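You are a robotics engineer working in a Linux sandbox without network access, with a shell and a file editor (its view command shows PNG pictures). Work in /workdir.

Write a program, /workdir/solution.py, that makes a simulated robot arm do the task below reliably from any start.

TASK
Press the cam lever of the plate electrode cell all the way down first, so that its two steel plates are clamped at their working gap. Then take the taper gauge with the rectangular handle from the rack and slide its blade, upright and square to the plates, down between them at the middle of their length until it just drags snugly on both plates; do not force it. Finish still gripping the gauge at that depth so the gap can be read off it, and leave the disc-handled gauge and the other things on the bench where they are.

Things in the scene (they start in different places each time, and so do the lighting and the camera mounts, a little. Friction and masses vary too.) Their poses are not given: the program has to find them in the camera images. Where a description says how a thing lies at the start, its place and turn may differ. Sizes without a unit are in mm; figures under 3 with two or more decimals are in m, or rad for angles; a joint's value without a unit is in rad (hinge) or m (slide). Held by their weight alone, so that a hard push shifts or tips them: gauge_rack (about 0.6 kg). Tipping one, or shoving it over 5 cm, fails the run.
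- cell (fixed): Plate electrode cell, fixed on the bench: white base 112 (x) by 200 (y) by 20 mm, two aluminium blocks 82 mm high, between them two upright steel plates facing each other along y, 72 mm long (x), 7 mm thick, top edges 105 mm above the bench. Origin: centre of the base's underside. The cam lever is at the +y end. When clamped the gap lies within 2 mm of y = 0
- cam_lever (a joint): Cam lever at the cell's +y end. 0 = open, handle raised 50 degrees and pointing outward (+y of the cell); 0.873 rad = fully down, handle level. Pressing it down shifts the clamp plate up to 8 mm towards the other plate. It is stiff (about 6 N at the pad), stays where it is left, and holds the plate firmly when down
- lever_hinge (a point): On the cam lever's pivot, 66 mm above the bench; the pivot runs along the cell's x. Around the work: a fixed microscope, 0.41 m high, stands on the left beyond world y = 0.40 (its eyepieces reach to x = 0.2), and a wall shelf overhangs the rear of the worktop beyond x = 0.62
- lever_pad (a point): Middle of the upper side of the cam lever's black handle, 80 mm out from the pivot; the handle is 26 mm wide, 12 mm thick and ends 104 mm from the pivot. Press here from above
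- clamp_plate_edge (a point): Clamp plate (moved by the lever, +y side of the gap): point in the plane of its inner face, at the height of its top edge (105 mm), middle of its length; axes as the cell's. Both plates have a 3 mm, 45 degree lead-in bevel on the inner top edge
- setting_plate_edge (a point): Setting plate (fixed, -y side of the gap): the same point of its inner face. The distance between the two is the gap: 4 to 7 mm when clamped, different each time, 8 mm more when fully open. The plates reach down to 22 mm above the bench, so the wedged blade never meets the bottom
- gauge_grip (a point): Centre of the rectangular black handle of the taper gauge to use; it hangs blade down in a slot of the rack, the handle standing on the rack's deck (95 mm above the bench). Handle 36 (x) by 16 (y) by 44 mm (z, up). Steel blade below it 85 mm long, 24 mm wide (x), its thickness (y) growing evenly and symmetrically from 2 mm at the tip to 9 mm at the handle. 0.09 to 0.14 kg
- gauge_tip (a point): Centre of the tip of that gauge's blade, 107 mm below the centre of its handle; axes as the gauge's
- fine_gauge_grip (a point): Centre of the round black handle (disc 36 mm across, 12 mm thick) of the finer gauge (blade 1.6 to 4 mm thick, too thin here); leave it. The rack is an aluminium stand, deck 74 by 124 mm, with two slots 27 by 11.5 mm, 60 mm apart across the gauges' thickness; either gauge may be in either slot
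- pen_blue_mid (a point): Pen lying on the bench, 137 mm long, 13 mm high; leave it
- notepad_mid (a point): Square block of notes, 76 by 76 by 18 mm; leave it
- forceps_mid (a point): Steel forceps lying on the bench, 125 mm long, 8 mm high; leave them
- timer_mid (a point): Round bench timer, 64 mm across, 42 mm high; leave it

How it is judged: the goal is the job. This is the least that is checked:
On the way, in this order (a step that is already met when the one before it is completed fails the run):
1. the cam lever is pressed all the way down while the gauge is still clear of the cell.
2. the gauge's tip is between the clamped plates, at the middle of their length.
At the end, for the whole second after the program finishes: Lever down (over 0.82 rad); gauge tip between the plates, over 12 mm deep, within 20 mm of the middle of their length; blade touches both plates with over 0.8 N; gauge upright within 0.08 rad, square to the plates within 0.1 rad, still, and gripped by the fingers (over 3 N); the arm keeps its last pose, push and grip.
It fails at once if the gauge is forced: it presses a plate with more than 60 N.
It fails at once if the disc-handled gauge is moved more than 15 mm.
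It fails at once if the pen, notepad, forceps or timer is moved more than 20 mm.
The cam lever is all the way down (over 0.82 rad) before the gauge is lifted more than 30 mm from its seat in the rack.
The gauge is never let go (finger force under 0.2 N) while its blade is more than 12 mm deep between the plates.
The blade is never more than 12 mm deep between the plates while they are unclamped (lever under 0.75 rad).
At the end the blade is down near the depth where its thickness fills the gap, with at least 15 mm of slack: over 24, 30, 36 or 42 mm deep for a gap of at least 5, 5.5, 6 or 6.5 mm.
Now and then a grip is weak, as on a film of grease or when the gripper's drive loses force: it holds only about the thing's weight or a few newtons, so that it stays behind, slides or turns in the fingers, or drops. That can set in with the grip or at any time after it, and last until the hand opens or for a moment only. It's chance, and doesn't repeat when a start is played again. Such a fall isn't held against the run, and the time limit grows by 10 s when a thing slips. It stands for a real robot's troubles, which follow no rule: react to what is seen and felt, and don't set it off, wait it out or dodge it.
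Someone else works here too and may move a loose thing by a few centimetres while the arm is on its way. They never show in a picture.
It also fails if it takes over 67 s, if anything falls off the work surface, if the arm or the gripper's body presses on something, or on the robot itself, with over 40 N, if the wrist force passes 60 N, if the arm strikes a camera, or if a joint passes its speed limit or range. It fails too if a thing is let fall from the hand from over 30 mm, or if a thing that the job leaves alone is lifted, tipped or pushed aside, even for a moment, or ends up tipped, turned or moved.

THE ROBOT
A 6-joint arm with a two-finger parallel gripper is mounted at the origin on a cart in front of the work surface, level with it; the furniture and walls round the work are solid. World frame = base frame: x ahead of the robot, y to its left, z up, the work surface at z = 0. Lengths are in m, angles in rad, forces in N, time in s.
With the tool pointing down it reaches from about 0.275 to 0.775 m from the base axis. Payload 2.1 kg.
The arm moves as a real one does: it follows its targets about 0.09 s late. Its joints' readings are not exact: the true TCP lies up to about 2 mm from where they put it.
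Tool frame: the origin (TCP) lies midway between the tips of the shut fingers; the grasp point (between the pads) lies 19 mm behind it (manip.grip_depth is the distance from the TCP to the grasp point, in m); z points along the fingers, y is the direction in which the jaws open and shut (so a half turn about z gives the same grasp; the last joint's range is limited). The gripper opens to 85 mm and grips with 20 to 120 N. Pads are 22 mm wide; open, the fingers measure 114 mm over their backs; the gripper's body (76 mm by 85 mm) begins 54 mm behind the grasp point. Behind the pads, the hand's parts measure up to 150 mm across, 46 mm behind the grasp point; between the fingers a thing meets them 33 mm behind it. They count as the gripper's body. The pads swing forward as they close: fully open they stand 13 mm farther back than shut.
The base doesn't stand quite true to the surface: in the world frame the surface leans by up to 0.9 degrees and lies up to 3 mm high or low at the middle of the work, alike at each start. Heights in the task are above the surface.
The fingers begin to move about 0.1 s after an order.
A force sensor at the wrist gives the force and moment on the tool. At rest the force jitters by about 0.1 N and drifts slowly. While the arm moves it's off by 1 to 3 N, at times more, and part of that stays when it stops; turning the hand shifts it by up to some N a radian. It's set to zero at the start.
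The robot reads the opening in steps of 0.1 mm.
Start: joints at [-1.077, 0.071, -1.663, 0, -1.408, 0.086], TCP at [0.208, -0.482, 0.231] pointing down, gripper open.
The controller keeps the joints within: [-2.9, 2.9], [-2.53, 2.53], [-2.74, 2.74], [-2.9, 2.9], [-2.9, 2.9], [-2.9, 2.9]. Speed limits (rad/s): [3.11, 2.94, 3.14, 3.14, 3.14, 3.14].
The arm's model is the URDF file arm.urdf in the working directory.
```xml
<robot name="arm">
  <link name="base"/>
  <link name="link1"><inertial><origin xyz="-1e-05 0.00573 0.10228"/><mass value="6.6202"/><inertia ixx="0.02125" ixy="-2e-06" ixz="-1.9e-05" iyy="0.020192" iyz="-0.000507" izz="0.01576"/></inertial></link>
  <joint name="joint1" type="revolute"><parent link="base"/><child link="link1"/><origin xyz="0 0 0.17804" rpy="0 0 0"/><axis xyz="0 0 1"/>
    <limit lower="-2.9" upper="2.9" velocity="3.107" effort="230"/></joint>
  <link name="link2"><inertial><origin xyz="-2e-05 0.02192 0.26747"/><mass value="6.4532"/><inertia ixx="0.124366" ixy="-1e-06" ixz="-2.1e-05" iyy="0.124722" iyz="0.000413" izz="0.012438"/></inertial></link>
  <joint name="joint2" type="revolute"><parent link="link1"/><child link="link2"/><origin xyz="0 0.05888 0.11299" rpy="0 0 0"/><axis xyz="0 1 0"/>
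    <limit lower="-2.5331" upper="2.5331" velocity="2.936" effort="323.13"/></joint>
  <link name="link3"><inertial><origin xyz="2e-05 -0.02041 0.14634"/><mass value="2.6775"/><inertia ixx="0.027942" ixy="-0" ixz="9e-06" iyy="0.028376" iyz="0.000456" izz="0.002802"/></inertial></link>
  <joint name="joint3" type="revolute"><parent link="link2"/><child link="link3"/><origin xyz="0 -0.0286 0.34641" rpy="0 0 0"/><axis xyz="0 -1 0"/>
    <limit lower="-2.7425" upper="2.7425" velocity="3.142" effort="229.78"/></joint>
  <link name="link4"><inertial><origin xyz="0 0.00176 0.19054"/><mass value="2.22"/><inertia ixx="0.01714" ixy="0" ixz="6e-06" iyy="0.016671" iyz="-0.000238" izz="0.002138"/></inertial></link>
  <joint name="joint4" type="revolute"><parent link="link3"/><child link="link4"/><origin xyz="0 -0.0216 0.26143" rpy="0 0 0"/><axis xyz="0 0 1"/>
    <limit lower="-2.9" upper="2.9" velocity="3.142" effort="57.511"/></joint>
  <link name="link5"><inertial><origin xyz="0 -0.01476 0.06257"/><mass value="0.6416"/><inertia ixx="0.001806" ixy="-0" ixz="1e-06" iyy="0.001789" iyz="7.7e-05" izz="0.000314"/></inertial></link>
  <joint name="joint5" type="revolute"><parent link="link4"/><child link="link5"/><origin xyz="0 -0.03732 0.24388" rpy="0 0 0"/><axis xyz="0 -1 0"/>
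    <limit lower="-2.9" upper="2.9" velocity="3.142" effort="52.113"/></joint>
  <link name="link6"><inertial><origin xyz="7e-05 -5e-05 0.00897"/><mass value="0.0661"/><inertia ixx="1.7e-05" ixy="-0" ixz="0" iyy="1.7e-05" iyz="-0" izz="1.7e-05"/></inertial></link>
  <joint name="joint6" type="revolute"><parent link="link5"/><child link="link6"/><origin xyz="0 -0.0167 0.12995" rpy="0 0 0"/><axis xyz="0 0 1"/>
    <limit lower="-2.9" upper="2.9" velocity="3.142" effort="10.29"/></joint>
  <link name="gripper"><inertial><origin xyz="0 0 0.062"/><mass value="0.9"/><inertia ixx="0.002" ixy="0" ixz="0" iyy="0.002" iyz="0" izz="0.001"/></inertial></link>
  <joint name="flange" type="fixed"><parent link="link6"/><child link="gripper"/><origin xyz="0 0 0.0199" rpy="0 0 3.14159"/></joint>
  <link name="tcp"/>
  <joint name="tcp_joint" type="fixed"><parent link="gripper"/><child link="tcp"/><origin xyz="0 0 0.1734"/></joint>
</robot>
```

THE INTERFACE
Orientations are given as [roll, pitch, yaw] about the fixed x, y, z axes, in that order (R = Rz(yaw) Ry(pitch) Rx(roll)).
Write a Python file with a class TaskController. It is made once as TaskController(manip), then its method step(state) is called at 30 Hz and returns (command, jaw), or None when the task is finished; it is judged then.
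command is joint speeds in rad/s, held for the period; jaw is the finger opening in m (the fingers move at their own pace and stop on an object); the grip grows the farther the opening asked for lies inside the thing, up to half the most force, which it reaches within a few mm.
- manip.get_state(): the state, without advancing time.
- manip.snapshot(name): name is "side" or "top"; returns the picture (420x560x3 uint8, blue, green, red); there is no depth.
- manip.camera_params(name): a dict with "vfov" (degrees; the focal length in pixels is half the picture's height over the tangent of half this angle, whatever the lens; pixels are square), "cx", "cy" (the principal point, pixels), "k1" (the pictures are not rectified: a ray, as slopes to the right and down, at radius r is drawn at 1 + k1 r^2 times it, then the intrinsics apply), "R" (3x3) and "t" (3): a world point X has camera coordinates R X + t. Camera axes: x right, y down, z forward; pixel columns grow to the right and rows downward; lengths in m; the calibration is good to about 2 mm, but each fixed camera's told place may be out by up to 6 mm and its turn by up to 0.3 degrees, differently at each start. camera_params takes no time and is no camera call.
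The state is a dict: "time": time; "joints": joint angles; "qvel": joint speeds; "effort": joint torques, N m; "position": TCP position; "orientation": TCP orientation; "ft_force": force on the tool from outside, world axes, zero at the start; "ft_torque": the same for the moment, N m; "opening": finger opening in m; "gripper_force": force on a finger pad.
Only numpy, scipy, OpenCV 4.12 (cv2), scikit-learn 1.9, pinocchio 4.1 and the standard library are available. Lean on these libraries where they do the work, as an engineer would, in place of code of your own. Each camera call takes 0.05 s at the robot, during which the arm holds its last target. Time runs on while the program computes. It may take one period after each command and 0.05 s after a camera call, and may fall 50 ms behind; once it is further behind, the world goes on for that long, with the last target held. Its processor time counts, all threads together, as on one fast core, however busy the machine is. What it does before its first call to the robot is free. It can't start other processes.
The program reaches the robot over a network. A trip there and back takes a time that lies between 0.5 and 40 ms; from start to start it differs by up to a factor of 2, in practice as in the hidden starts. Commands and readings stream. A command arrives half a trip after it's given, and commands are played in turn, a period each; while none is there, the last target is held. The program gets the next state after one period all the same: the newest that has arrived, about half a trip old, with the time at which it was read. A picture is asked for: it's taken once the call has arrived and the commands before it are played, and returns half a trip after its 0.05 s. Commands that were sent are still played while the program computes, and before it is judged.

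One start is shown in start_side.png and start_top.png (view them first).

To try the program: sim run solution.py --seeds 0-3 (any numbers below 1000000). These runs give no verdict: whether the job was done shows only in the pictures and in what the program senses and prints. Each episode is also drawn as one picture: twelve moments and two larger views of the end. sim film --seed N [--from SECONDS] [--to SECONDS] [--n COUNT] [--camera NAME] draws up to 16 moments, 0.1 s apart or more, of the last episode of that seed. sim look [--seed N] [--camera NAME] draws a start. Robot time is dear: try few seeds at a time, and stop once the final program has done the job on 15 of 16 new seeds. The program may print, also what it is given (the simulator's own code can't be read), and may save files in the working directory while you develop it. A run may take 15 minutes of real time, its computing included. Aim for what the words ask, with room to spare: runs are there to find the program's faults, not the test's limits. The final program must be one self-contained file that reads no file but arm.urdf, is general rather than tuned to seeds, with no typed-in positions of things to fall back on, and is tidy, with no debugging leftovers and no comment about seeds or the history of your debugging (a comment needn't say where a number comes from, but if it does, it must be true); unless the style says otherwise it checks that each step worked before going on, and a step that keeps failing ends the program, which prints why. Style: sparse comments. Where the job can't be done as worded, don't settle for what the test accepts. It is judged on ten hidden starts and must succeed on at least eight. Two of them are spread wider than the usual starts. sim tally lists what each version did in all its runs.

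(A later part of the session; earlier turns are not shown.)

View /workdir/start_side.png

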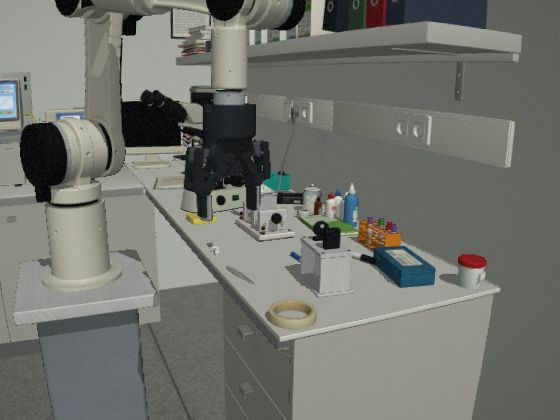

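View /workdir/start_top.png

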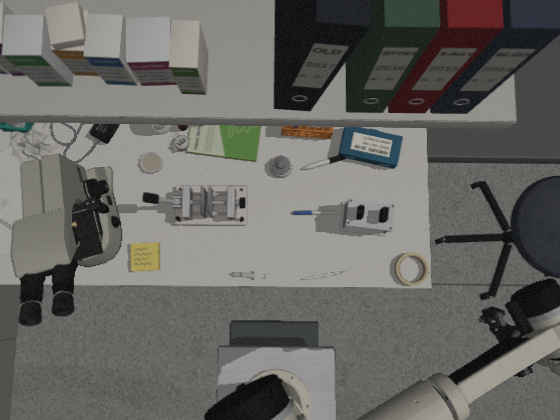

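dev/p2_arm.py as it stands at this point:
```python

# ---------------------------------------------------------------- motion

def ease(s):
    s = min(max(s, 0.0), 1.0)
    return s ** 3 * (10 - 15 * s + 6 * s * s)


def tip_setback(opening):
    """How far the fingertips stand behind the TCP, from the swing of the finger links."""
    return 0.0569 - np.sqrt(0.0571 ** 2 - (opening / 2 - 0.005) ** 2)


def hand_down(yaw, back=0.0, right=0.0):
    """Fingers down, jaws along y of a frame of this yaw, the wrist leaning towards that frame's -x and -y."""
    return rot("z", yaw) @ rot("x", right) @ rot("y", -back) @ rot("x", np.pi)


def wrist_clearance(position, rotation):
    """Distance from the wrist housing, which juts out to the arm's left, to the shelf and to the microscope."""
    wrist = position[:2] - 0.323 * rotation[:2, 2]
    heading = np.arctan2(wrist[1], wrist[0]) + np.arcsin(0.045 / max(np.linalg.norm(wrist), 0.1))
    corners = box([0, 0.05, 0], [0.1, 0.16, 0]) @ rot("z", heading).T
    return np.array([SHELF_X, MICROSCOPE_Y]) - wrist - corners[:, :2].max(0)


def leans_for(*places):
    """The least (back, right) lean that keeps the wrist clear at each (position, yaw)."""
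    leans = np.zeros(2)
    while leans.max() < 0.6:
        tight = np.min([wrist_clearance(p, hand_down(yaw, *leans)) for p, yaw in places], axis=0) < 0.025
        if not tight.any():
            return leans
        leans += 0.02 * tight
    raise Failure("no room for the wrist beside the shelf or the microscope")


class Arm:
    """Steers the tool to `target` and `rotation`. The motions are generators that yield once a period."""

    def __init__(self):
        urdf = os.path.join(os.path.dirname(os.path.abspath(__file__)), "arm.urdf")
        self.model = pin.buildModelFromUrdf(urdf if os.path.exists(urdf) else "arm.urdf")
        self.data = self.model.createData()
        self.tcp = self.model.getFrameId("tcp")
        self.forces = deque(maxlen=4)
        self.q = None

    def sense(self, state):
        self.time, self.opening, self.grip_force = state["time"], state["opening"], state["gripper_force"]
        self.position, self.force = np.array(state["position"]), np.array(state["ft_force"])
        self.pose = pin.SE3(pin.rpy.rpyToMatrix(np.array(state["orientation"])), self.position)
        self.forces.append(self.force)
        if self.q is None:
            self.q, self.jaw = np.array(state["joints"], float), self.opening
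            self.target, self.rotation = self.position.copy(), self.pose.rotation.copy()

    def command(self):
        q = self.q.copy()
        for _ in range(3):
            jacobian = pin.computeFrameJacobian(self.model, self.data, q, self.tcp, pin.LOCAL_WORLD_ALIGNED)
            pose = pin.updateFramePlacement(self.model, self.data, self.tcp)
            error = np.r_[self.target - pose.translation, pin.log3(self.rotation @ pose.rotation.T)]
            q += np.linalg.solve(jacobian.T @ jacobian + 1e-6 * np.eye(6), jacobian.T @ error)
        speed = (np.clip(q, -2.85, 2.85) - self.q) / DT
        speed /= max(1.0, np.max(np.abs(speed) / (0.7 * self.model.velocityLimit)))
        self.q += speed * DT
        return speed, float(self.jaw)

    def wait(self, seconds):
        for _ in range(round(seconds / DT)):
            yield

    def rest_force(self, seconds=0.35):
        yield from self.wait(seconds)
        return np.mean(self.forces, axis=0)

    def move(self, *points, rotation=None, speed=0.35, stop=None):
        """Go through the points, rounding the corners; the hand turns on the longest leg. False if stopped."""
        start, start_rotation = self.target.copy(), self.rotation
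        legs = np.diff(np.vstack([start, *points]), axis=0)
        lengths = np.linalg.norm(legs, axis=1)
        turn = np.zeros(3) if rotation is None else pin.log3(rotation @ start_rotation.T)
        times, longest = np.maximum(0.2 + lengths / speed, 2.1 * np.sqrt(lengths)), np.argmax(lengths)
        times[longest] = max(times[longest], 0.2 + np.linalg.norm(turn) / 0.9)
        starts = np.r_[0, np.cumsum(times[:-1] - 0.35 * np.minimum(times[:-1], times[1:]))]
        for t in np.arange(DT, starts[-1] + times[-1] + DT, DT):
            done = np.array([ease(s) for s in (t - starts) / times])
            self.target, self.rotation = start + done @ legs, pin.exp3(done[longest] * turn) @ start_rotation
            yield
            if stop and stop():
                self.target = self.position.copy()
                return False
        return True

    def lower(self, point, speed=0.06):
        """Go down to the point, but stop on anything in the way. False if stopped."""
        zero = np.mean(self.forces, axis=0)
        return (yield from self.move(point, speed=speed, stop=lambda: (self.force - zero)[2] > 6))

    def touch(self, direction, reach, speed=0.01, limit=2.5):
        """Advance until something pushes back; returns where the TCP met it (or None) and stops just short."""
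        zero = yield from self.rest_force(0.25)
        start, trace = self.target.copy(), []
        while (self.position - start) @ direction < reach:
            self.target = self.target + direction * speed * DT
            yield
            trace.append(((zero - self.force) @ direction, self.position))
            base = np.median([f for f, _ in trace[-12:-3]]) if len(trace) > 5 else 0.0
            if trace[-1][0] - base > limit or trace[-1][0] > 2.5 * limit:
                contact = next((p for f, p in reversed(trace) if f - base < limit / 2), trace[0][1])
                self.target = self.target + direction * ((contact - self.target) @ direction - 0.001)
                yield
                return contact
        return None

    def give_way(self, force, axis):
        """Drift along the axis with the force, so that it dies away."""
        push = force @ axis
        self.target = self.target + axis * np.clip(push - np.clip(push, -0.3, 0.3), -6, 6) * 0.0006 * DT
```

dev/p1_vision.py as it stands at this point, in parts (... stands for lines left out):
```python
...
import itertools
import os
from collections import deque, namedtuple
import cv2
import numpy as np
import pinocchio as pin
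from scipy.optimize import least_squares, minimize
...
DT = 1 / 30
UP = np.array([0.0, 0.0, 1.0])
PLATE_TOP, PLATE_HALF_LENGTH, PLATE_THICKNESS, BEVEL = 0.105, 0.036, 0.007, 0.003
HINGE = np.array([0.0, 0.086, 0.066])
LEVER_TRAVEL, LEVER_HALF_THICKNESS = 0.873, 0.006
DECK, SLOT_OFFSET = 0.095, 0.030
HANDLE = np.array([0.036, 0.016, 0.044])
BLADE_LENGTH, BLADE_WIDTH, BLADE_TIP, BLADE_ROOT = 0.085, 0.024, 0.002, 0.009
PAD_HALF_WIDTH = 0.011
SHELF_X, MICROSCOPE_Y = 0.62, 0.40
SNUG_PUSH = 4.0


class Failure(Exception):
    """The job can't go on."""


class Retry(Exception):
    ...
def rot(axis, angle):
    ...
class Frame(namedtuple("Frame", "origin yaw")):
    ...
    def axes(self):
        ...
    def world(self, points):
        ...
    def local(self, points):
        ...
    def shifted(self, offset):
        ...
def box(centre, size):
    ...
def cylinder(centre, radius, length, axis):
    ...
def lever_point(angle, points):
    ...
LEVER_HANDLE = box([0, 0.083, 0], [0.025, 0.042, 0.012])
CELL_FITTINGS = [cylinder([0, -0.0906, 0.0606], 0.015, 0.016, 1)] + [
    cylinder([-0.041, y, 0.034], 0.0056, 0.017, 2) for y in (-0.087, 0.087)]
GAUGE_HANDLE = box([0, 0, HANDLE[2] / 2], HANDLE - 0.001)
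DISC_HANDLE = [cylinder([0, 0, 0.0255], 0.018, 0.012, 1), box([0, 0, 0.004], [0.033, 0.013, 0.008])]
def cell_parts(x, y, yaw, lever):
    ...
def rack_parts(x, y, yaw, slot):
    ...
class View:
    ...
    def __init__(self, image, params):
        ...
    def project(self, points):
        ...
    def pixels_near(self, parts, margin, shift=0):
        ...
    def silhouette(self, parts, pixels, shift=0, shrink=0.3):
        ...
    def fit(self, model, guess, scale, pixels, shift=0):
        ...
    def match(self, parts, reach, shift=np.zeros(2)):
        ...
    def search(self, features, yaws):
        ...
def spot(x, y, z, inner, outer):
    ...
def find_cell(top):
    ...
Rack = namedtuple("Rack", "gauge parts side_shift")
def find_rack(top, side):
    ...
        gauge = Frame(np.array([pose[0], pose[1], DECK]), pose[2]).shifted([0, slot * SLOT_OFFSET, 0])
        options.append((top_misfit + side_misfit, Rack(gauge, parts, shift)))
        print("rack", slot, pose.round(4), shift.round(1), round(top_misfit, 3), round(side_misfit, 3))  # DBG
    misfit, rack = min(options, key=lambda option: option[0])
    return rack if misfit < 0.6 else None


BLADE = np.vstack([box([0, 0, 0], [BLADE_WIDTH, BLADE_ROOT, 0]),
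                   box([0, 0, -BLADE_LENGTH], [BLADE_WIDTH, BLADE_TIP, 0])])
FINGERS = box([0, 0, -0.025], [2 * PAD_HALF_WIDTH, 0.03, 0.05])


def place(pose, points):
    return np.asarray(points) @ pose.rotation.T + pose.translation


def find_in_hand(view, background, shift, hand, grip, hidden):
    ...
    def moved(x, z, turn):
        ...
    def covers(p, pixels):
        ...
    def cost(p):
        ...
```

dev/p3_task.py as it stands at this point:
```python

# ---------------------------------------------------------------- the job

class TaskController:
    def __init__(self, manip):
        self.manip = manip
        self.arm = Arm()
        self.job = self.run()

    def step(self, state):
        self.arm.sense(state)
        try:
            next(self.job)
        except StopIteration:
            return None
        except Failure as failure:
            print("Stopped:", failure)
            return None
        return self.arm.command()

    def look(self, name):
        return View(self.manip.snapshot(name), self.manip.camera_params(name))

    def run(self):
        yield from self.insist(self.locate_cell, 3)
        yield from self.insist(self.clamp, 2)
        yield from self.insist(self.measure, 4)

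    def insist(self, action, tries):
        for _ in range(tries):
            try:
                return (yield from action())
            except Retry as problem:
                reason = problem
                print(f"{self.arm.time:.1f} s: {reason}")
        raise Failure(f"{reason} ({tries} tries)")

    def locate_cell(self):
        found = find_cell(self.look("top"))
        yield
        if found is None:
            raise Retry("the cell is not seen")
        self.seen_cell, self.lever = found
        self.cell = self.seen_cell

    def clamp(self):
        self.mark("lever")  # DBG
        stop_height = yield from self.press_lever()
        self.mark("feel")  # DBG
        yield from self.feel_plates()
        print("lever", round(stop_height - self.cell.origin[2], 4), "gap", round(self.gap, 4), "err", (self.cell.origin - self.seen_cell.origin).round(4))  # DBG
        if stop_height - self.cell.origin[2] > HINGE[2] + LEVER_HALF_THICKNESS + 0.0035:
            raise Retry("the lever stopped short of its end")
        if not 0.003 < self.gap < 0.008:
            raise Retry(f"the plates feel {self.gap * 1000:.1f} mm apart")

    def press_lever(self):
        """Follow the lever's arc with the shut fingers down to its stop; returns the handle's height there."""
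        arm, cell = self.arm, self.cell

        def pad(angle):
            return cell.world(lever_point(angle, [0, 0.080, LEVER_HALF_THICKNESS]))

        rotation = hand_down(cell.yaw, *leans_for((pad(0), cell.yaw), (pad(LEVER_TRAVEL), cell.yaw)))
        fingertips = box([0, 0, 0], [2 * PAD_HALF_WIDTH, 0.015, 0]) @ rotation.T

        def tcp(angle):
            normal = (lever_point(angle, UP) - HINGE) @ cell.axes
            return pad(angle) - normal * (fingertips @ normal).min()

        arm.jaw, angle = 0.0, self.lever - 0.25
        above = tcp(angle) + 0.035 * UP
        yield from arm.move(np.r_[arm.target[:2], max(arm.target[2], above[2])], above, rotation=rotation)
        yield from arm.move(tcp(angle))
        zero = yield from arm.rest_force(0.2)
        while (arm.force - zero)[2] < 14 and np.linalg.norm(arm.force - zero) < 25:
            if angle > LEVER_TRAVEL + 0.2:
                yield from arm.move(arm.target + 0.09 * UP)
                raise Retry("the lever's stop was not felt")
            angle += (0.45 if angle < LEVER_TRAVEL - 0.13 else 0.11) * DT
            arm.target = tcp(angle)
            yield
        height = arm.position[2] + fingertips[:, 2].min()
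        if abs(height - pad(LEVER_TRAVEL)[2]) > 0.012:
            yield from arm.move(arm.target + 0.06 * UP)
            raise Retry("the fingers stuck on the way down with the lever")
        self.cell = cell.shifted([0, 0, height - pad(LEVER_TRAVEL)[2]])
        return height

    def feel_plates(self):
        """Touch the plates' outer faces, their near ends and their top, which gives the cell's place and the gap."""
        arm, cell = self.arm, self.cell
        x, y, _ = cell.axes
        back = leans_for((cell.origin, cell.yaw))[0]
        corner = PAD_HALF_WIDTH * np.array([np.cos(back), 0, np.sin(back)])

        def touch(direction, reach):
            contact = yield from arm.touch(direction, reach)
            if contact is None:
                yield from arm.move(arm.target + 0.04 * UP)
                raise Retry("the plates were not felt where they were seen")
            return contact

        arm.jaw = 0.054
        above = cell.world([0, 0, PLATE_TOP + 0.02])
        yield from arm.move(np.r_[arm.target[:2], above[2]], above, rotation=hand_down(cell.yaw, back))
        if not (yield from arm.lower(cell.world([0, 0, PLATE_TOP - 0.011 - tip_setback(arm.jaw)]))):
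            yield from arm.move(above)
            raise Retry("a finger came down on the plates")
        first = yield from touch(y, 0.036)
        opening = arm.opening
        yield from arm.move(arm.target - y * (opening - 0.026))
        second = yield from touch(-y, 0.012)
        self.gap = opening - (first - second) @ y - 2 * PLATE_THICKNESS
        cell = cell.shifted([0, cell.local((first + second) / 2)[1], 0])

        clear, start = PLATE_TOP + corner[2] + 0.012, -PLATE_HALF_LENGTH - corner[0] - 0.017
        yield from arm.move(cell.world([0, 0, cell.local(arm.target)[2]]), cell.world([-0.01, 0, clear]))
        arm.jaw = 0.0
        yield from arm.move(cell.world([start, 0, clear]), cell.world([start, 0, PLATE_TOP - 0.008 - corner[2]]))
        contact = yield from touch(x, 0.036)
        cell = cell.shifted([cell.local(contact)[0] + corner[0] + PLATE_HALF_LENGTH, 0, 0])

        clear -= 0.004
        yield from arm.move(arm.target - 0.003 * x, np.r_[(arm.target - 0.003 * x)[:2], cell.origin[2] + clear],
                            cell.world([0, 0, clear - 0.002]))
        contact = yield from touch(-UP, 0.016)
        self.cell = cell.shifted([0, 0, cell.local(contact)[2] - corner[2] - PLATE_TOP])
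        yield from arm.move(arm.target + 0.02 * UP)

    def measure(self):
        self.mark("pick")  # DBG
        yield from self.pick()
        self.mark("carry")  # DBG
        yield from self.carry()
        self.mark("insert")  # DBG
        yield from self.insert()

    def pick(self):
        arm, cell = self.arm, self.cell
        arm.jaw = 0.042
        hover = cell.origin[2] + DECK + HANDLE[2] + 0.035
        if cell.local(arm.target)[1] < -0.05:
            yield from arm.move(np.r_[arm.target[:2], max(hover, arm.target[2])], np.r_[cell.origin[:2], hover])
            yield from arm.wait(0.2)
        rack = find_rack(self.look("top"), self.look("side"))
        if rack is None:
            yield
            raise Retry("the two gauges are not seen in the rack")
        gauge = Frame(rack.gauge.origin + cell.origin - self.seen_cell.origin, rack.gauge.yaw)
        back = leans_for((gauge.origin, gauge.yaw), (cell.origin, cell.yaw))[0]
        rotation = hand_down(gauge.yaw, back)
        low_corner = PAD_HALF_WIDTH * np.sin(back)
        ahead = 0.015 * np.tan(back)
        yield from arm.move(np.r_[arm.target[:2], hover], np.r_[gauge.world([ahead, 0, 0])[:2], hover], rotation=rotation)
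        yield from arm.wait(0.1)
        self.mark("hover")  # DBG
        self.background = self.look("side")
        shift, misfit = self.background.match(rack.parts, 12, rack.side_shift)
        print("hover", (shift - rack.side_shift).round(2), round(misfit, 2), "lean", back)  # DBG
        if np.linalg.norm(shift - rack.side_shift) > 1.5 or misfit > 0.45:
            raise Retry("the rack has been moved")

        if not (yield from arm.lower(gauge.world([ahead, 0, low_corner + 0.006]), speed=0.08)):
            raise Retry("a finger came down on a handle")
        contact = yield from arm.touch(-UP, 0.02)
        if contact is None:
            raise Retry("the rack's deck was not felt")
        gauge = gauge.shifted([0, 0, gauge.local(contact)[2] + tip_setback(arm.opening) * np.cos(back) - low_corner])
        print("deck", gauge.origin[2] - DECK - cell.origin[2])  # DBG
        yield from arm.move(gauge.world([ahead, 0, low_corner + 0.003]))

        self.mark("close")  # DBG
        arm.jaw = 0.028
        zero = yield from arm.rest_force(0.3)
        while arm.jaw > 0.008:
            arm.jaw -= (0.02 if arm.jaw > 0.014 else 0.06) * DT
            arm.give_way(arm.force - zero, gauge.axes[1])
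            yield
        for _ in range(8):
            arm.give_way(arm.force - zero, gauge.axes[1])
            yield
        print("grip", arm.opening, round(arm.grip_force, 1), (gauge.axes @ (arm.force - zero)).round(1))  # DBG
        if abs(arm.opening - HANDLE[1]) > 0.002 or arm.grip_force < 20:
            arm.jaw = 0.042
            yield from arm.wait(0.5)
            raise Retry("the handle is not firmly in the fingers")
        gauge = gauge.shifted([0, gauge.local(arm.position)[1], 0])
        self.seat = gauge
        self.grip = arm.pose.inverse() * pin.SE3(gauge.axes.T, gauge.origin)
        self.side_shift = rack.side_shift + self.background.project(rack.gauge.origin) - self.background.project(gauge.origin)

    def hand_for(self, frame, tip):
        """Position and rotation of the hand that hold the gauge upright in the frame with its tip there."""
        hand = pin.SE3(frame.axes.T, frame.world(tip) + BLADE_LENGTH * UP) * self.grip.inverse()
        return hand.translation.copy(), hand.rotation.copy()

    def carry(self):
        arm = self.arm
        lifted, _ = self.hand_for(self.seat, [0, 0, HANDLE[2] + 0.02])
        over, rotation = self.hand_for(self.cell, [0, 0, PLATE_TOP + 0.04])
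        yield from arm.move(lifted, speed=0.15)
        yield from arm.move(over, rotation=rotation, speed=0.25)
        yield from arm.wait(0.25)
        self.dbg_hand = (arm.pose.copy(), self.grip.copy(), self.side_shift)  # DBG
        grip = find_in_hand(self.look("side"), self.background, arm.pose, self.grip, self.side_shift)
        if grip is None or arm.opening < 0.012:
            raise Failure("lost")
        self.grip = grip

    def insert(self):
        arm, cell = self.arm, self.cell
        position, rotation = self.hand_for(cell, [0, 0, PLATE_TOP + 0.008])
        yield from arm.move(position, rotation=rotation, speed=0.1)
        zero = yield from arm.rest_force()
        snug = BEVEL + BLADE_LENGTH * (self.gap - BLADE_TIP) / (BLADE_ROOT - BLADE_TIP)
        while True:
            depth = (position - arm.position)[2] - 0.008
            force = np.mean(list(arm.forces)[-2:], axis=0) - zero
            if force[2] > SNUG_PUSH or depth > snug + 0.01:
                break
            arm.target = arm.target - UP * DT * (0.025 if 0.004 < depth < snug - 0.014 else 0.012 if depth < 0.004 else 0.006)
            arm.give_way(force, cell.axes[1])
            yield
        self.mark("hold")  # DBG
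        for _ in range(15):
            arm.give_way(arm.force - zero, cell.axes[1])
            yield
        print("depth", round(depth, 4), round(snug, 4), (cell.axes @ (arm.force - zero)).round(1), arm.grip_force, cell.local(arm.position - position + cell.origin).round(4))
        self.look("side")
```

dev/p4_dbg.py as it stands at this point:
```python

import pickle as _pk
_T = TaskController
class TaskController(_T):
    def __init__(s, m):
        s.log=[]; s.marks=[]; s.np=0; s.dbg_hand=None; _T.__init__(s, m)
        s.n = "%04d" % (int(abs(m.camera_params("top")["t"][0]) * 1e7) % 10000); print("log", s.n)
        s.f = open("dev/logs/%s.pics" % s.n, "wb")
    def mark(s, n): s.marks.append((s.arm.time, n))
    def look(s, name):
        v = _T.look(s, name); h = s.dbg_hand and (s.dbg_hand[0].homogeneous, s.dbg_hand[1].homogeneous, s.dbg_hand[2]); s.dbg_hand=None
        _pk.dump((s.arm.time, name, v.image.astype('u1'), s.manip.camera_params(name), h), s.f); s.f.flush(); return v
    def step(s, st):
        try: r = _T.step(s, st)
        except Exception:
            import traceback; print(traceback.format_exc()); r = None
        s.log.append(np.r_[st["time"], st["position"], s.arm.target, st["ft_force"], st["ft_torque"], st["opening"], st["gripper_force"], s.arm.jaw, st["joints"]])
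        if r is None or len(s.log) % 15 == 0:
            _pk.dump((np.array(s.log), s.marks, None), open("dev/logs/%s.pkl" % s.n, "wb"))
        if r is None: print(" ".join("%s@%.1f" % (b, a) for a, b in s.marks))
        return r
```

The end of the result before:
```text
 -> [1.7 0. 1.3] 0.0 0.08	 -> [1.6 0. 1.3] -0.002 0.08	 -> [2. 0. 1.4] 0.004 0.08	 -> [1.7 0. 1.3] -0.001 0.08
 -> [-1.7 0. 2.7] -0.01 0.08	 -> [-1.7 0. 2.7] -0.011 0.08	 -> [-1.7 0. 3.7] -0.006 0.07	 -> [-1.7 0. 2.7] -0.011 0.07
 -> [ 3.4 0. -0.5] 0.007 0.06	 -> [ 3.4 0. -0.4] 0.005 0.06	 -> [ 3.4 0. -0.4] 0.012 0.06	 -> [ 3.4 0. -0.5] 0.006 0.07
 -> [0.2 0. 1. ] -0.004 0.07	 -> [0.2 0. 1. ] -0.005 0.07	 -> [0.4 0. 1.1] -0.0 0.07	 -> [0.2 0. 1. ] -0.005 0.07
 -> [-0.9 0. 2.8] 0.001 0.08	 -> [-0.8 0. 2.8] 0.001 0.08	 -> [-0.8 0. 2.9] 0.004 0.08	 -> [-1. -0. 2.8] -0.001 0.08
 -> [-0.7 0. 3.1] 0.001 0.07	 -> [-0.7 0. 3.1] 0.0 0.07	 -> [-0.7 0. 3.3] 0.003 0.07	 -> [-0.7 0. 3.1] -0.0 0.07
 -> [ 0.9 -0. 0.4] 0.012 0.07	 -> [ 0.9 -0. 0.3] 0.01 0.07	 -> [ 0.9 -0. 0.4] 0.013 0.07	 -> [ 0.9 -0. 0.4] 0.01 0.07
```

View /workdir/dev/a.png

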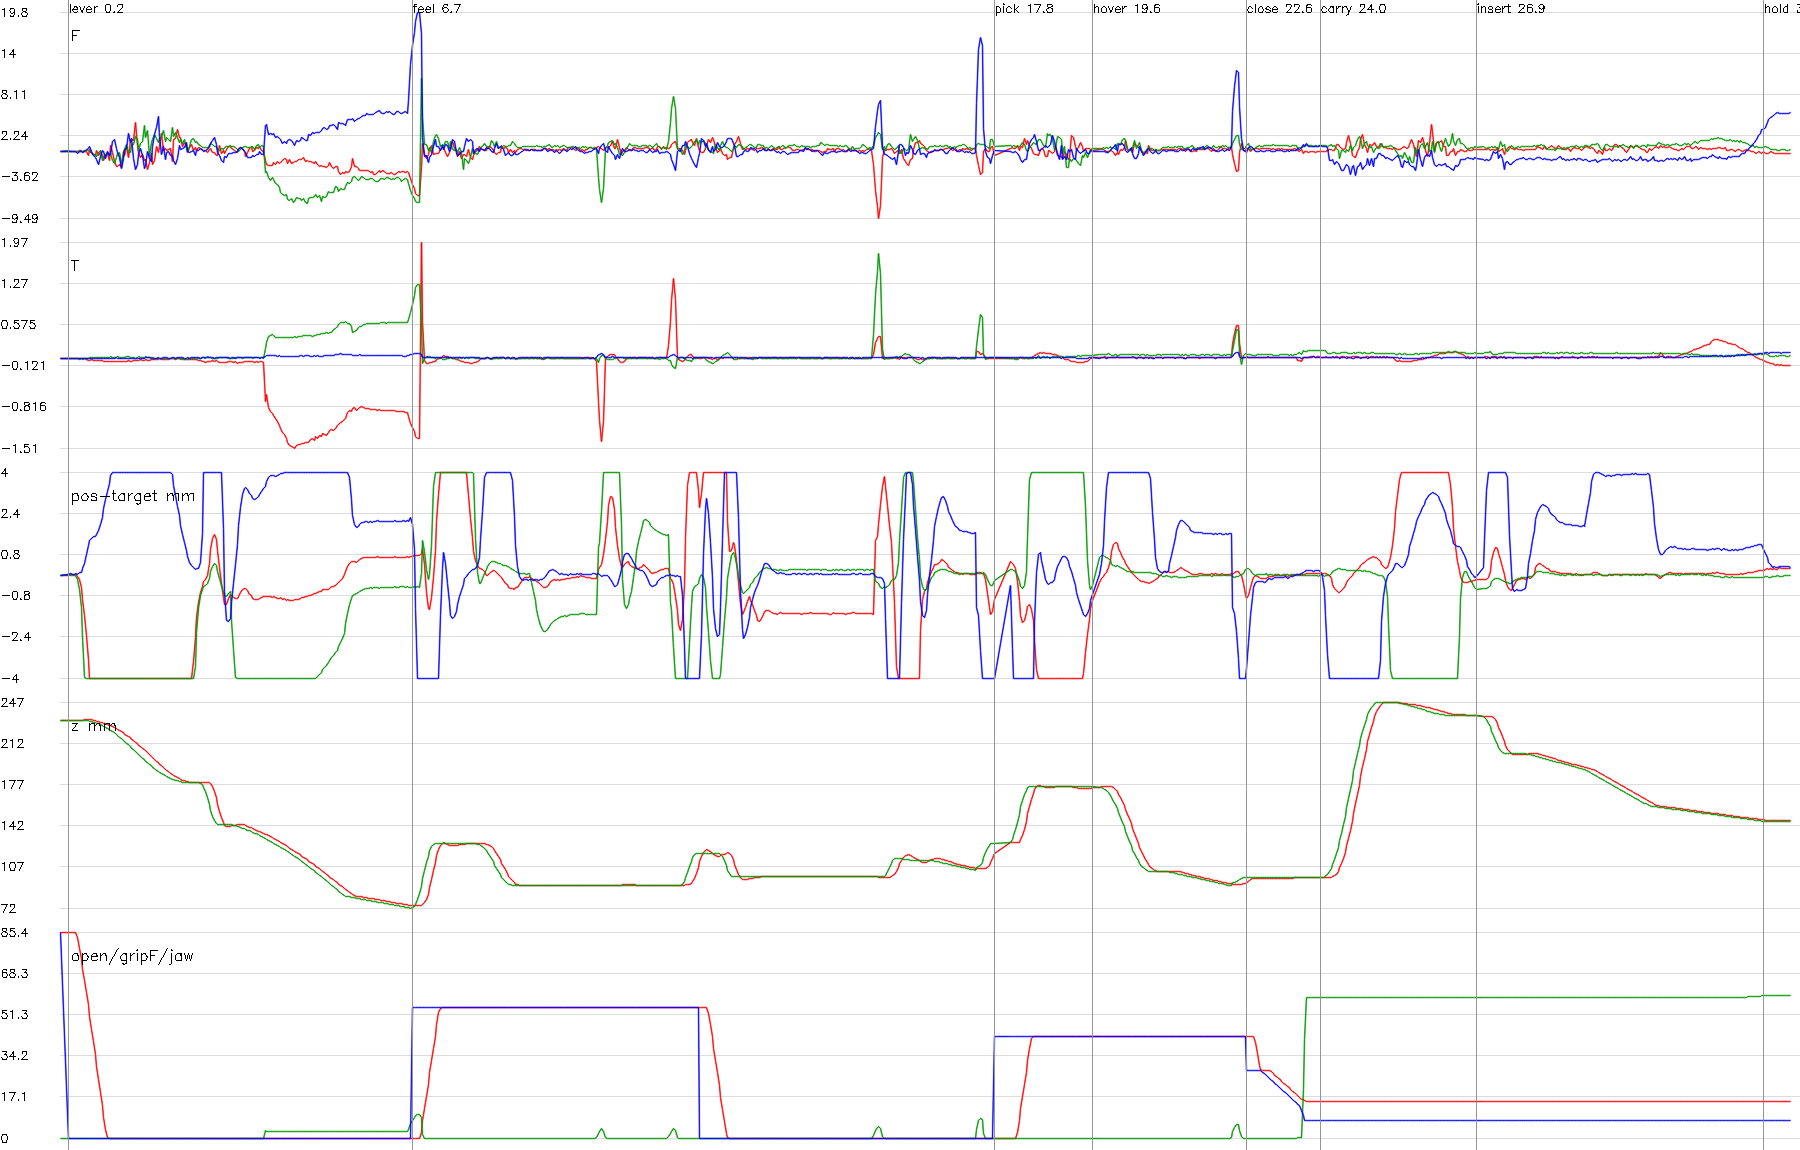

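```bash
cd /workdir; python3 - <<'E'
s=open('dev/p2_arm.py').read()
a=s.index("    def lower(");b=s.index("    def touch(")
s=s[:a]+s[b:]
s=s.replace(''', speed=0.35, stop=None):
        """Go through the points, rounding the corners; the hand turns on the longest leg. False if stopped."""''',''', speed=0.35):
        """Go through the points, rounding the corners; the hand turns on the longest leg."""''')
s=s.replace('''            if stop and stop():
                self.target = self.position.copy()
                return False
        return True
''','''
    def rise(self, height, speed=0.2):
        if height > self.target[2] + 0.001:
            yield from self.move(np.r_[self.target[:2], height], speed=speed)
''')
s=s.replace("while (self.position - start) @ direction < reach:","while (self.target - start) @ direction < reach:")
s=s.replace('''    def give_way(''','''    def lower(self, height):
        """Go down slowly enough to stop on anything in the way. False if stopped."""
        return (yield from self.touch(-UP, self.target[2] - height, speed=0.02, limit=3.5)) is None

    def give_way(''')
open('dev/p2_arm.py','w').write(s)

s=open('dev/p1_vision.py').read()
s=s.replace("SNUG_PUSH = 4.0\n","""
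LOOKOUT = np.array([0.32, 0.16, 0.18])  # with the hand here, both cameras see the cell and the rack
JAW_OPEN, JAW_SHUT = 0.042, 0.008
FIRM_GRIP, LEAST_GRIP = 20.0, 4.0
SNUG_PUSH = 3.0
""")
s=s.replace("HINGE = ","BLOCK_TOP = np.array([0.0, -0.061, 0.082])\nHINGE = ",1)
s=s.replace('''

BLADE = np.vstack''','''

def find_in_gap(top, cell, depth):
    """How far along the plates a gauge stands that is stuck between them, or None."""
    def handle(x, y):
        return [cell.world(GAUGE_HANDLE + [x, y, PLATE_TOP + BLADE_LENGTH - depth])]

    (x, y), misfit = top.fit(handle, [0.0, 0.0], [0.003, 0.003], top.pixels_near(handle(-0.015, 0) + handle(0.015, 0), 1))
    print("in gap", round(x, 4), round(y, 4), round(misfit, 2))  # DBG
    return x if misfit < 0.35 and abs(y) < 0.006 else None


BLADE = np.vstack''')
open('dev/p1_vision.py','w').write(s)

s=open('dev/p3_task.py').read()
s=s.replace("self.measure, 4)","self.measure, 5)")
s=s.replace('''        arm.jaw = 0.054
        above = cell.world([0, 0, PLATE_TOP + 0.02])
        yield from arm.move(np.r_[arm.target[:2], above[2]], above, rotation=hand_down(cell.yaw, back))
        if not (yield from arm.lower(cell.world([0, 0, PLATE_TOP - 0.011 - tip_setback(arm.jaw)]))):
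''','''        above = cell.world([0, 0, PLATE_TOP + 0.02])
        yield from arm.rise(above[2], speed=0.35)
        arm.jaw = 0.054
        yield from arm.move(above, cell.world([0, 0, PLATE_TOP + corner[2] + 0.002]), rotation=hand_down(cell.yaw, back))
        if not (yield from arm.lower(cell.origin[2] + PLATE_TOP - 0.011 - tip_setback(arm.jaw))):
''')
s=s.replace("touch(-y, 0.012)","touch(-y, 0.014)").replace("touch(y, 0.036)","touch(y, 0.038)").replace("touch(x, 0.036)","touch(x, 0.038)")
s=s.replace("touch(-UP, 0.016)","touch(-UP, 0.018)").replace("        yield from arm.move(arm.target + 0.02 * UP)\n","")
s=s[:s.index("    def measure(self):")]+'''    def measure(self):
        if not self.holding():
            yield from self.fetch()
        yield from self.bring_over_gap()
        yield from self.insert()

    def holding(self):
        return self.arm.jaw < HANDLE[1] and abs(self.arm.opening - HANDLE[1]) < 0.003

    def snug_depth(self):
        return BEVEL + BLADE_LENGTH * (self.gap - BLADE_TIP) / (BLADE_ROOT - BLADE_TIP)

    def fetch(self):
        """Look for the gauge, in the rack or left behind in the gap, and take it."""
        arm, cell = self.arm, self.cell
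        self.mark("fetch")  # DBG
        if arm.opening > JAW_SHUT + 0.002:
            arm.jaw = JAW_OPEN
            yield from arm.wait(0.3)
        yield from arm.rise(LOOKOUT[2] if arm.jaw == 0 else LOOKOUT[2] + 0.04 * (cell.local(arm.target)[1] > -0.1))
        arm.jaw = JAW_OPEN
        yield from arm.move(np.r_[LOOKOUT[:2], arm.target[2]], rotation=hand_down(cell.yaw))
        yield from arm.wait(0.1)
        top, self.background = self.look("top"), self.look("side")
        along = find_in_gap(top, self.seen_cell, self.snug_depth())
        if along is not None:
            yield from self.take_from_gap(along)
            return
        rack = find_rack(top, self.background)
        if rack is None:
            yield
            raise Retry("the gauge is neither in the rack nor in the gap")
        seat = yield from self.take_from_rack(rack)
        yield from self.test_lift(seat, rack)

    def hover(self, gauge):
        """Bring the open hand over a handle; returns the TCP's place in the gauge's frame for gripping it."""
        arm, cell = self.arm, self.cell
        back = leans_for((gauge.origin, gauge.yaw), (cell.origin, cell.yaw))[0]
        hold = np.array([0.015 * np.tan(back), 0, PAD_HALF_WIDTH * np.sin(back) + 0.003])
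        self.true_grip = pin.SE3(hand_down(0, back), hold).inverse()
        above = gauge.world(hold + (HANDLE[2] + 0.03) * UP)
        yield from arm.rise(above[2] - 0.01)
        yield from arm.move(above, rotation=hand_down(gauge.yaw, back))
        return hold

    def straddle(self, gauge, hold, clearance):
        """Lower the fingers on both sides of the handle, feeling for its top on the way."""
        arm = self.arm
        yield from arm.move(gauge.world(hold + (HANDLE[2] + 0.001) * UP))
        if not (yield from arm.lower(arm.target[2] - 0.016)):
            raise Retry("a finger came down on a handle")
        yield from arm.move(gauge.world(hold + clearance * UP), speed=0.1)

    def take_from_rack(self, rack):
        arm = self.arm
        # The top camera is out by the same amount at the rack as it proved to be at the cell.
        gauge = Frame(rack.gauge.origin + self.cell.origin - self.seen_cell.origin, rack.gauge.yaw)
        hold = yield from self.hover(gauge)
        self.mark("hover")  # DBG
        shift, misfit = self.look("side").match(rack.parts, 12, rack.side_shift)
        print("hover", (shift - rack.side_shift).round(2), round(misfit, 2), hold)  # DBG
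        if np.linalg.norm(shift - rack.side_shift) > 1.5 or misfit > 0.45:
            raise Retry("the rack has been moved")
        yield from self.straddle(gauge, hold, 0.003)
        contact = yield from arm.touch(-UP, 0.02)
        if contact is None:
            raise Retry("the rack's deck was not felt")
        gauge = gauge.shifted([0, 0, gauge.local(contact)[2] + tip_setback(arm.opening) - hold[2] + 0.003])
        self.side_shift = rack.side_shift + np.subtract(*self.background.project(np.array([rack.gauge.origin, gauge.origin])))
        yield from arm.move(gauge.world(hold))
        yield from self.close(gauge.axes[1])
        return gauge.shifted([0, gauge.local(arm.target)[1], 0])

    def take_from_gap(self, along):
        gauge = self.cell.shifted([along, 0, PLATE_TOP + BLADE_LENGTH - self.snug_depth()])
        hold = yield from self.hover(gauge)
        yield from self.straddle(gauge, hold, 0.002)
        yield from self.close(gauge.axes[1])

    def close(self, axis):
        """Shut the fingers on the handle, letting the hand centre itself along the axis."""
        arm = self.arm
        self.mark("close")  # DBG
        arm.jaw = min(arm.jaw, 0.028)
        zero = yield from arm.rest_force(0.3)
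        for _ in range(round((arm.jaw - HANDLE[1]) / 0.02 / DT) + 14):
            arm.jaw = max(arm.jaw - (0.02 if arm.jaw > HANDLE[1] - 0.002 else 0.06) * DT, JAW_SHUT)
            arm.give_way(arm.force - zero, axis)
            yield
        print("grip", arm.opening, round(arm.grip_force, 1), (arm.force - zero).round(1))  # DBG
        self.grip = self.true_grip

    def hand_for(self, frame, tip):
        """Position and rotation of the hand that hold the gauge upright in the frame with its tip there."""
        hand = pin.SE3(frame.axes.T, frame.world(tip) + BLADE_LENGTH * UP) * self.grip.inverse()
        return hand.translation.copy(), hand.rotation.copy()

    def see_grip(self, hidden=()):
        """The gauge's pose in the hand as the side camera shows it, or None."""
        if not self.holding():
            return None
        self.dbg_hand = (self.arm.pose.copy(), self.grip.copy(), self.side_shift)  # DBG
        return find_in_hand(self.look("side"), self.background, self.side_shift, self.arm.pose, self.grip, hidden)

    def test_lift(self, seat, rack):
        """Raise the gauge with its tip still in the slot; set it down again unless it has come along firmly."""
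        arm = self.arm
        self.mark("lift")  # DBG
        if not self.holding() or arm.grip_force < FIRM_GRIP:
            raise Retry("the handle is not firmly in the fingers")
        start = arm.target.copy()
        yield from arm.move(start + 0.070 * UP, speed=0.12)
        yield from arm.wait(0.15)
        hidden = [p + seat.origin - rack.gauge.origin for p in rack.parts]
        grip = self.see_grip(hidden + [seat.world(box([0, 0, -0.04], [0.08, 0.08, 0.08]))])
        if grip is None and not self.holding():
            raise Retry("the gauge stayed behind")
        slide = HANDLE[2] if grip is None else -(self.grip.inverse() * grip).translation[2]
        if slide > 0.007 or arm.grip_force < FIRM_GRIP:
            yield from arm.move(start + min(max(slide, 0) + 0.015, 0.07) * UP, speed=0.1)
            yield from arm.lower(start[2])
            arm.jaw = JAW_OPEN
            raise Retry("the gauge slipped on being lifted")

    def bring_over_gap(self):
        """Carry the gauge over the plates and make sure that it sits true and firm in the fingers."""
        arm = self.arm
        self.mark("carry")  # DBG
        over, rotation = self.hand_for(self.cell, [0, 0, PLATE_TOP + 0.05])
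        yield from arm.rise(over[2], speed=0.12)
        if self.holding() and np.linalg.norm(over - arm.target) > 0.001:
            yield from arm.move(over, rotation=rotation, speed=0.28)
        yield from arm.wait(0.2)
        grip = self.see_grip()
        if grip is None:
            raise Retry("the gauge is not seen in the hand")
        slip = self.true_grip.inverse() * grip
        shift, turn = np.abs(place(slip, [0, 0, HANDLE[2] / 2]) - HANDLE[2] / 2 * UP).max(), pin.log3(slip.rotation)[1]
        if shift > 0.007 or abs(turn) > 0.04 or arm.grip_force < FIRM_GRIP:
            self.grip = grip
            yield from self.regrip()
            raise Retry(f"took a new grip: the gauge had slid {shift * 1000:.0f} mm and turned {turn:.2f} rad, or was loose")

    def regrip(self):
        """Stand the gauge on its tip on the cell's block and take hold of it afresh."""
        arm, cell = self.arm, self.cell
        self.mark("regrip")  # DBG
        position, rotation = self.hand_for(cell, BLOCK_TOP)
        if wrist_clearance(position, rotation).min() < 0.005:
            raise Failure("the gauge has turned too far in the fingers to be stood up under the shelf")
        yield from arm.move(position + 0.06 * UP, position + 0.018 * UP, rotation=rotation, speed=0.15)
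        yield from arm.lower(position[2] - 0.008)
        if not self.holding():
            raise Retry("the gauge has dropped")
        arm.target = arm.target - 0.001 * UP
        arm.jaw = HANDLE[1] + 0.008
        yield from arm.wait(0.35)
        self.grip = self.true_grip
        position, rotation = self.hand_for(cell, BLOCK_TOP)
        yield from arm.move(position, rotation=rotation, speed=0.08)
        yield from self.close(cell.axes[1])

    def insert(self):
        """Lower the blade, yielding sideways, until both plates drag on it; then check where it has stopped."""
        arm, cell, snug = self.arm, self.cell, self.snug_depth()
        self.mark("insert")  # DBG
        entry, rotation = self.hand_for(cell, [0, 0, PLATE_TOP])
        yield from arm.move(entry + 0.006 * UP, rotation=rotation, speed=0.1)
        zero = yield from arm.rest_force()

        def push():
            return np.mean(list(arm.forces)[-2:], axis=0) - zero

        while push()[2] < SNUG_PUSH:
            depth = entry[2] - arm.position[2]
            if not self.holding() or arm.grip_force < (FIRM_GRIP if depth < snug - 0.01 else LEAST_GRIP):
                raise Retry("the grip gave way on the way down")
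            if depth > snug + 0.02 or depth > BLADE_LENGTH - 0.004:
                raise Retry("the blade found no resistance")
            speed = 0.012 if depth < 0.003 else 0.025 if depth < snug - 0.014 else 0.005
            arm.target = arm.target - speed * DT * UP
            arm.give_way(push(), cell.axes[1])
            yield
        self.mark("hold")  # DBG
        for _ in range(18):
            arm.give_way(push(), cell.axes[1])
            yield

        grip = self.see_grip([cell.world(box([0, 0, PLATE_TOP / 2], [0.1, 0.03, PLATE_TOP]))])
        if grip is None or arm.grip_force < LEAST_GRIP:
            raise Retry("the gauge is no longer held")
        gauge = arm.pose * grip
        depth = PLATE_TOP - cell.local(place(gauge, -BLADE_LENGTH * UP))[2]
        print("depth", round(depth, 4), round(entry[2] - arm.position[2], 4), round(snug, 4), (cell.axes @ push()).round(1), arm.grip_force)  # DBG
        if depth < snug - 0.013:
            raise Retry("the blade caught above the depth that fills the gap")
        if gauge.rotation[2, 2] < np.cos(0.06):
            raise Retry("the gauge leans")
        if push()[2] < SNUG_PUSH / 2:
            raise Retry("the blade is not snug")
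        print(f"Snug at {depth * 1000:.0f} mm deep with a push of {push()[2]:.1f} N.")
'''
open('dev/p3_task.py','w').write(s)

s=open('dev/p4_dbg.py').read()
s=s.replace("        s.log.append(","""        if r is not None and s.n in INJ:
            mk, dl, dur, jaw = INJ[s.n]; t0 = [a for a, b in s.marks if b == mk]
            if t0 and t0[0] + dl <= st["time"] and s.ninj < dur: s.ninj += 1; r = (r[0], max(jaw, r[1]))
        s.log.append(""").replace("s.np=0","s.ninj=0").replace("import pickle as _pk","import pickle as _pk\nINJ = {}")
open('dev/p4_dbg.py','w').write(s)
E
cat > dev/mk.sh <<'E'
cat dev/p[1-4]_*.py > dbg.py; [ -n "$1" ] && echo "INJ.update($1)" >> dbg.py
cat dev/p[1-3]_*.py | grep -v '# DBG$' > solution.py
E
sh dev/mk.sh; time sim run dbg.py --seeds 8-15 | grep -v "drawn\|rack -\?1"
```

```text
seed 8: ran (38.73 s, 0.3 s of it while the program computed)
  peaks (forces smoothed over 0.04 s; joint_speed as a share of its limit): {'wrist_N': 21.68, 'joint_speed': 0.49}
  printed:
    log 4793
    cell [0.4697 0.1556 0.1696 0.0422] 0.048
    lever 0.0727 gap 0.0063 err [-0.0001  0.0032  0.001 ]
    in gap 0.0 -0.0001 0.84
    hover [-0.06 -0.01] 0.04 [0.00180869 0.         0.00431683]
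    grip 0.01534 58.3 [-0.2 -0.1  0.3]
    in hand [-0.0001 -0.0007  0.0155] 554 0.99 182 2651
    in hand [-0.0018 -0.0026  0.0007] 145 0.73 270 2573
    in hand [-0.0022 -0.0033  0.0203] 181 0.94 98 1088
    depth 0.0496 0.0526 0.0546 [ 0.9 -0.9  4.7] 59.01287913322449
    Snug at 50 mm deep with a push of 4.7 N.
    lever@0.2 feel@6.6 fetch@18.4 hover@21.9 close@25.8 lift@27.1 carry@28.1 insert@31.3 hold@36.7
seed 9: ran (36.22 s, 0.29 s of it while the program computed)
  peaks (forces smoothed over 0.04 s; joint_speed as a share of its limit): {'wrist_N': 22.35, 'joint_speed': 0.62}
  printed:
    log 8748
    cell [ 0.5272  0.0815 -0.2593  0.1422] 0.083
    lever 0.0721 gap 0.0049 err [-0.0073 -0.001   0.0005]
    in gap -0.0 -0.002 0.85
    hover [-0.02  0.01] 0.06 [0.    0.    0.003]
    grip 0.01534 58.3 [-0.3 -0.1  0.4]
    in hand [-0.     -0.0013 -0.0269] 81 0.97 114 1645
    in hand [ 0.0006 -0.0035 -0.0106] 128 0.95 302 2844
    in hand [ 0.0004 -0.0044 -0.0041] 467 0.91 149 1515
    depth 0.0342 0.0385 0.0379 [ 0.2 -0.1  4.3] 59.082282185554504
    Snug at 34 mm deep with a push of 4.3 N.
    lever@0.2 feel@6.6 fetch@17.3 hover@20.5 close@24.2 lift@25.5 carry@26.5 insert@28.9 hold@34.1
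seed 10: ran (36.77 s, 0.3 s of it while the program computed)
  peaks (forces smoothed over 0.04 s; joint_speed as a share of its limit): {'wrist_N': 20.17, 'joint_speed': 0.64}
  printed:
    log 2728
    cell [ 0.4739  0.077  -0.213   0.1386] 0.041
    lever 0.0728 gap 0.0062 err [-0.0006 -0.0024  0.0005]
    in gap -0.0002 -0.002 0.71
    hover [-0.03 -0.02] 0.05 [0.    0.    0.003]
    grip 0.01534 58.3 [-0.3 -0.2  1. ]
    in hand [-0.0029 -0.002   0.0388] 77 1.0 133 1630
    in hand [ 0.0007 -0.0012  0.0018] 164 1.0 330 3119
    in hand [ 0.0015 -0.0021 -0.0129] 101 0.91 129 1425
    depth 0.0485 0.0506 0.0537 [ 0.1 -0.2  5.3] 59.1888964176178
    Snug at 49 mm deep with a push of 5.3 N.
    lever@0.2 feel@6.4 fetch@17.6 hover@21.0 close@24.6 lift@26.0 carry@26.9 insert@29.6 hold@34.7
seed 11: ran (37.72 s, 0.29 s of it while the program computed)
  peaks (forces smoothed over 0.04 s; joint_speed as a share of its limit): {'wrist_N': 20.39, 'joint_speed': 0.62}
  printed:
    log 1966
    cell [ 0.4916  0.0994 -0.2823  0.2186] 0.063
    lever 0.0724 gap 0.0045 err [0.0075 0.0021 0.0006]
    in gap -0.0005 -0.0019 0.83
    hover [-0.01 -0.01] 0.06 [0.    0.    0.003]
    grip 0.01534 58.3 [-0.4  0.2  1.8]
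    in hand [-0.0006 -0.0009  0.0081] 84 0.86 114 1649
    in hand [-0.0009  0.     -0.0079] 132 0.86 325 2854
    in hand [-0.0021 -0.0021  0.0134] 68 0.95 180 1625
    depth 0.0307 0.0328 0.0332 [-0.2 -0.3  5. ] 59.07464325428009
    Snug at 31 mm deep with a push of 5.0 N.
    lever@0.2 feel@6.3 fetch@19.1 hover@22.3 close@25.9 lift@27.3 carry@28.2 insert@30.8 hold@35.7
seed 12: ran (49.77 s, 0.42 s of it while the program computed)
  peaks (forces smoothed over 0.04 s; joint_speed as a share of its limit): {'wrist_N': 22.51, 'joint_speed': 0.47}
  printed:
    log 2527
    cell [ 0.4929  0.1405 -0.1982  0.2394] 0.053
    lever 0.0724 gap 0.0065 err [-0.0009 -0.0028  0.0011]
    in gap -0.0016 -0.0025 0.84
    hover [-0.   -0.01] 0.05 [0.    0.    0.003]
    grip 0.01534 58.3 [-0.1  0.  -0. ]
    in hand [-0.0011 -0.001   0.0096] 618 0.99 162 2488
    28.6 s: the gauge slipped on being lifted
    in gap -0.0019 -0.0026 0.83
    hover [-0.01 -0.01] 0.05 [0.    0.    0.003]
    grip 0.01534 58.3 [ 0.  -0.2 -0.1]
    in hand [-0.0012 -0.0011  0.0116] 618 0.99 162 2487
    in hand [ 0.0006 -0.0002  0.0038] 168 0.77 318 2694
    in hand [-0.0004 -0.0004  0.0137] 162 0.96 99 1177
    depth 0.0576 0.058 0.0581 [ 0.2 -0.3  4.6] 58.91868531703949
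    Snug at 58 mm deep with a push of 4.6 N.
    lever@0.2 feel@6.3 fetch@17.3 hover@20.6 close@24.4 lift@25.7 fetch@28.6 hover@32.9 close@36.6 lift@38.0 carry@38.9 insert@41.8 hold@47.7
seed 13: ran (36.5 s, 0.34 s of it while the program computed)
  peaks (forces smoothed over 0.04 s; joint_speed as a share of its limit): {'wrist_N': 22.29, 'joint_speed': 0.47}
  printed:
    log 6205
    cell [ 0.5355  0.1272 -0.1456  0.1975] 0.076
    lever 0.072 gap 0.0046 err [-0.0044 -0.0014  0.0008]
    in gap -0.0011 -0.0041 0.83
    hover [ 0.   -0.02] 0.05 [0.    0.    0.003]
    grip 0.01534 58.3 [-0.1 -0.1  0.2]
    in hand [ 0.0001 -0.0006 -0.0077] 320 1.0 140 2593
    in hand [ 0.001  -0.0002 -0.0058] 155 0.99 306 2659
    in hand [ 0.0007 -0.0006 -0.0057] 194 0.84 178 1504
    depth 0.0312 0.0318 0.034 [-0.   0.   5.2] 58.961461186409
    Snug at 31 mm deep with a push of 5.2 N.
    lever@0.2 feel@6.4 fetch@17.5 hover@21.0 close@24.7 lift@26.1 carry@27.0 insert@29.9 hold@34.4
seed 14: ran (37.13 s, 0.33 s of it while the program computed)
  peaks (forces smoothed over 0.04 s; joint_speed as a share of its limit): {'wrist_N': 21.57, 'joint_speed': 0.55}
  printed:
    log 6906
    cell [ 0.4778  0.1759 -0.0861  0.1547] 0.076
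    lever 0.0724 gap 0.0048 err [ 0.0008 -0.0062  0.0014]
    in gap -0.0015 -0.0068 0.81
    hover [-0.01  0.  ] 0.06 [0.    0.    0.003]
    grip 0.01534 58.3 [-0.3 -0.1  0.1]
    in hand [-0.0003 -0.0006 -0.0012] 133 1.0 118 1444
    in hand [ 0.0003 -0.0006 -0.0161] 200 0.79 297 2702
    in hand [-0.0018 -0.0026  0.0477] 216 0.89 170 1490
    depth 0.0339 0.0366 0.0372 [0.3 0.3 5.1] 59.001688957214355
    Snug at 34 mm deep with a push of 5.1 N.
    lever@0.2 feel@6.6 fetch@17.7 hover@21.0 close@24.8 lift@26.2 carry@27.1 insert@30.1 hold@35.1
seed 15: ran (36.75 s, 0.36 s of it while the program computed)
  peaks (forces smoothed over 0.04 s; joint_speed as a share of its limit): {'wrist_N': 19.7, 'joint_speed': 0.54}
  printed:
    log 0005
    cell [ 0.5099  0.0617 -0.29    0.0653] 0.056
    lever 0.0724 gap 0.0046 err [ 0.0005 -0.0029  0.0004]
    in gap -0.0022 -0.0045 0.88
    hover [-0.04  0.  ] 0.05 [0.    0.    0.003]
    grip 0.01534 58.3 [-0.5  0.   1.6]
    in hand [-0.0001 -0.0014  0.016 ] 589 0.93 137 1968
    in hand [ 0.0024 -0.0011 -0.0147] 228 0.79 335 2989
    in hand [ 0.0017 -0.001   0.0014] 564 0.93 194 1636
    depth 0.0334 0.0345 0.0345 [0.4 0.1 4.6] 58.893311619758606
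    Snug at 33 mm deep with a push of 4.6 N.
    lever@0.2 feel@6.6 fetch@18.2 hover@21.4 close@25.1 lift@26.4 carry@27.4 insert@29.7 hold@34.7
8 run

real	1m34.312s
user	0m0.028s
sys	0m0.007s
```

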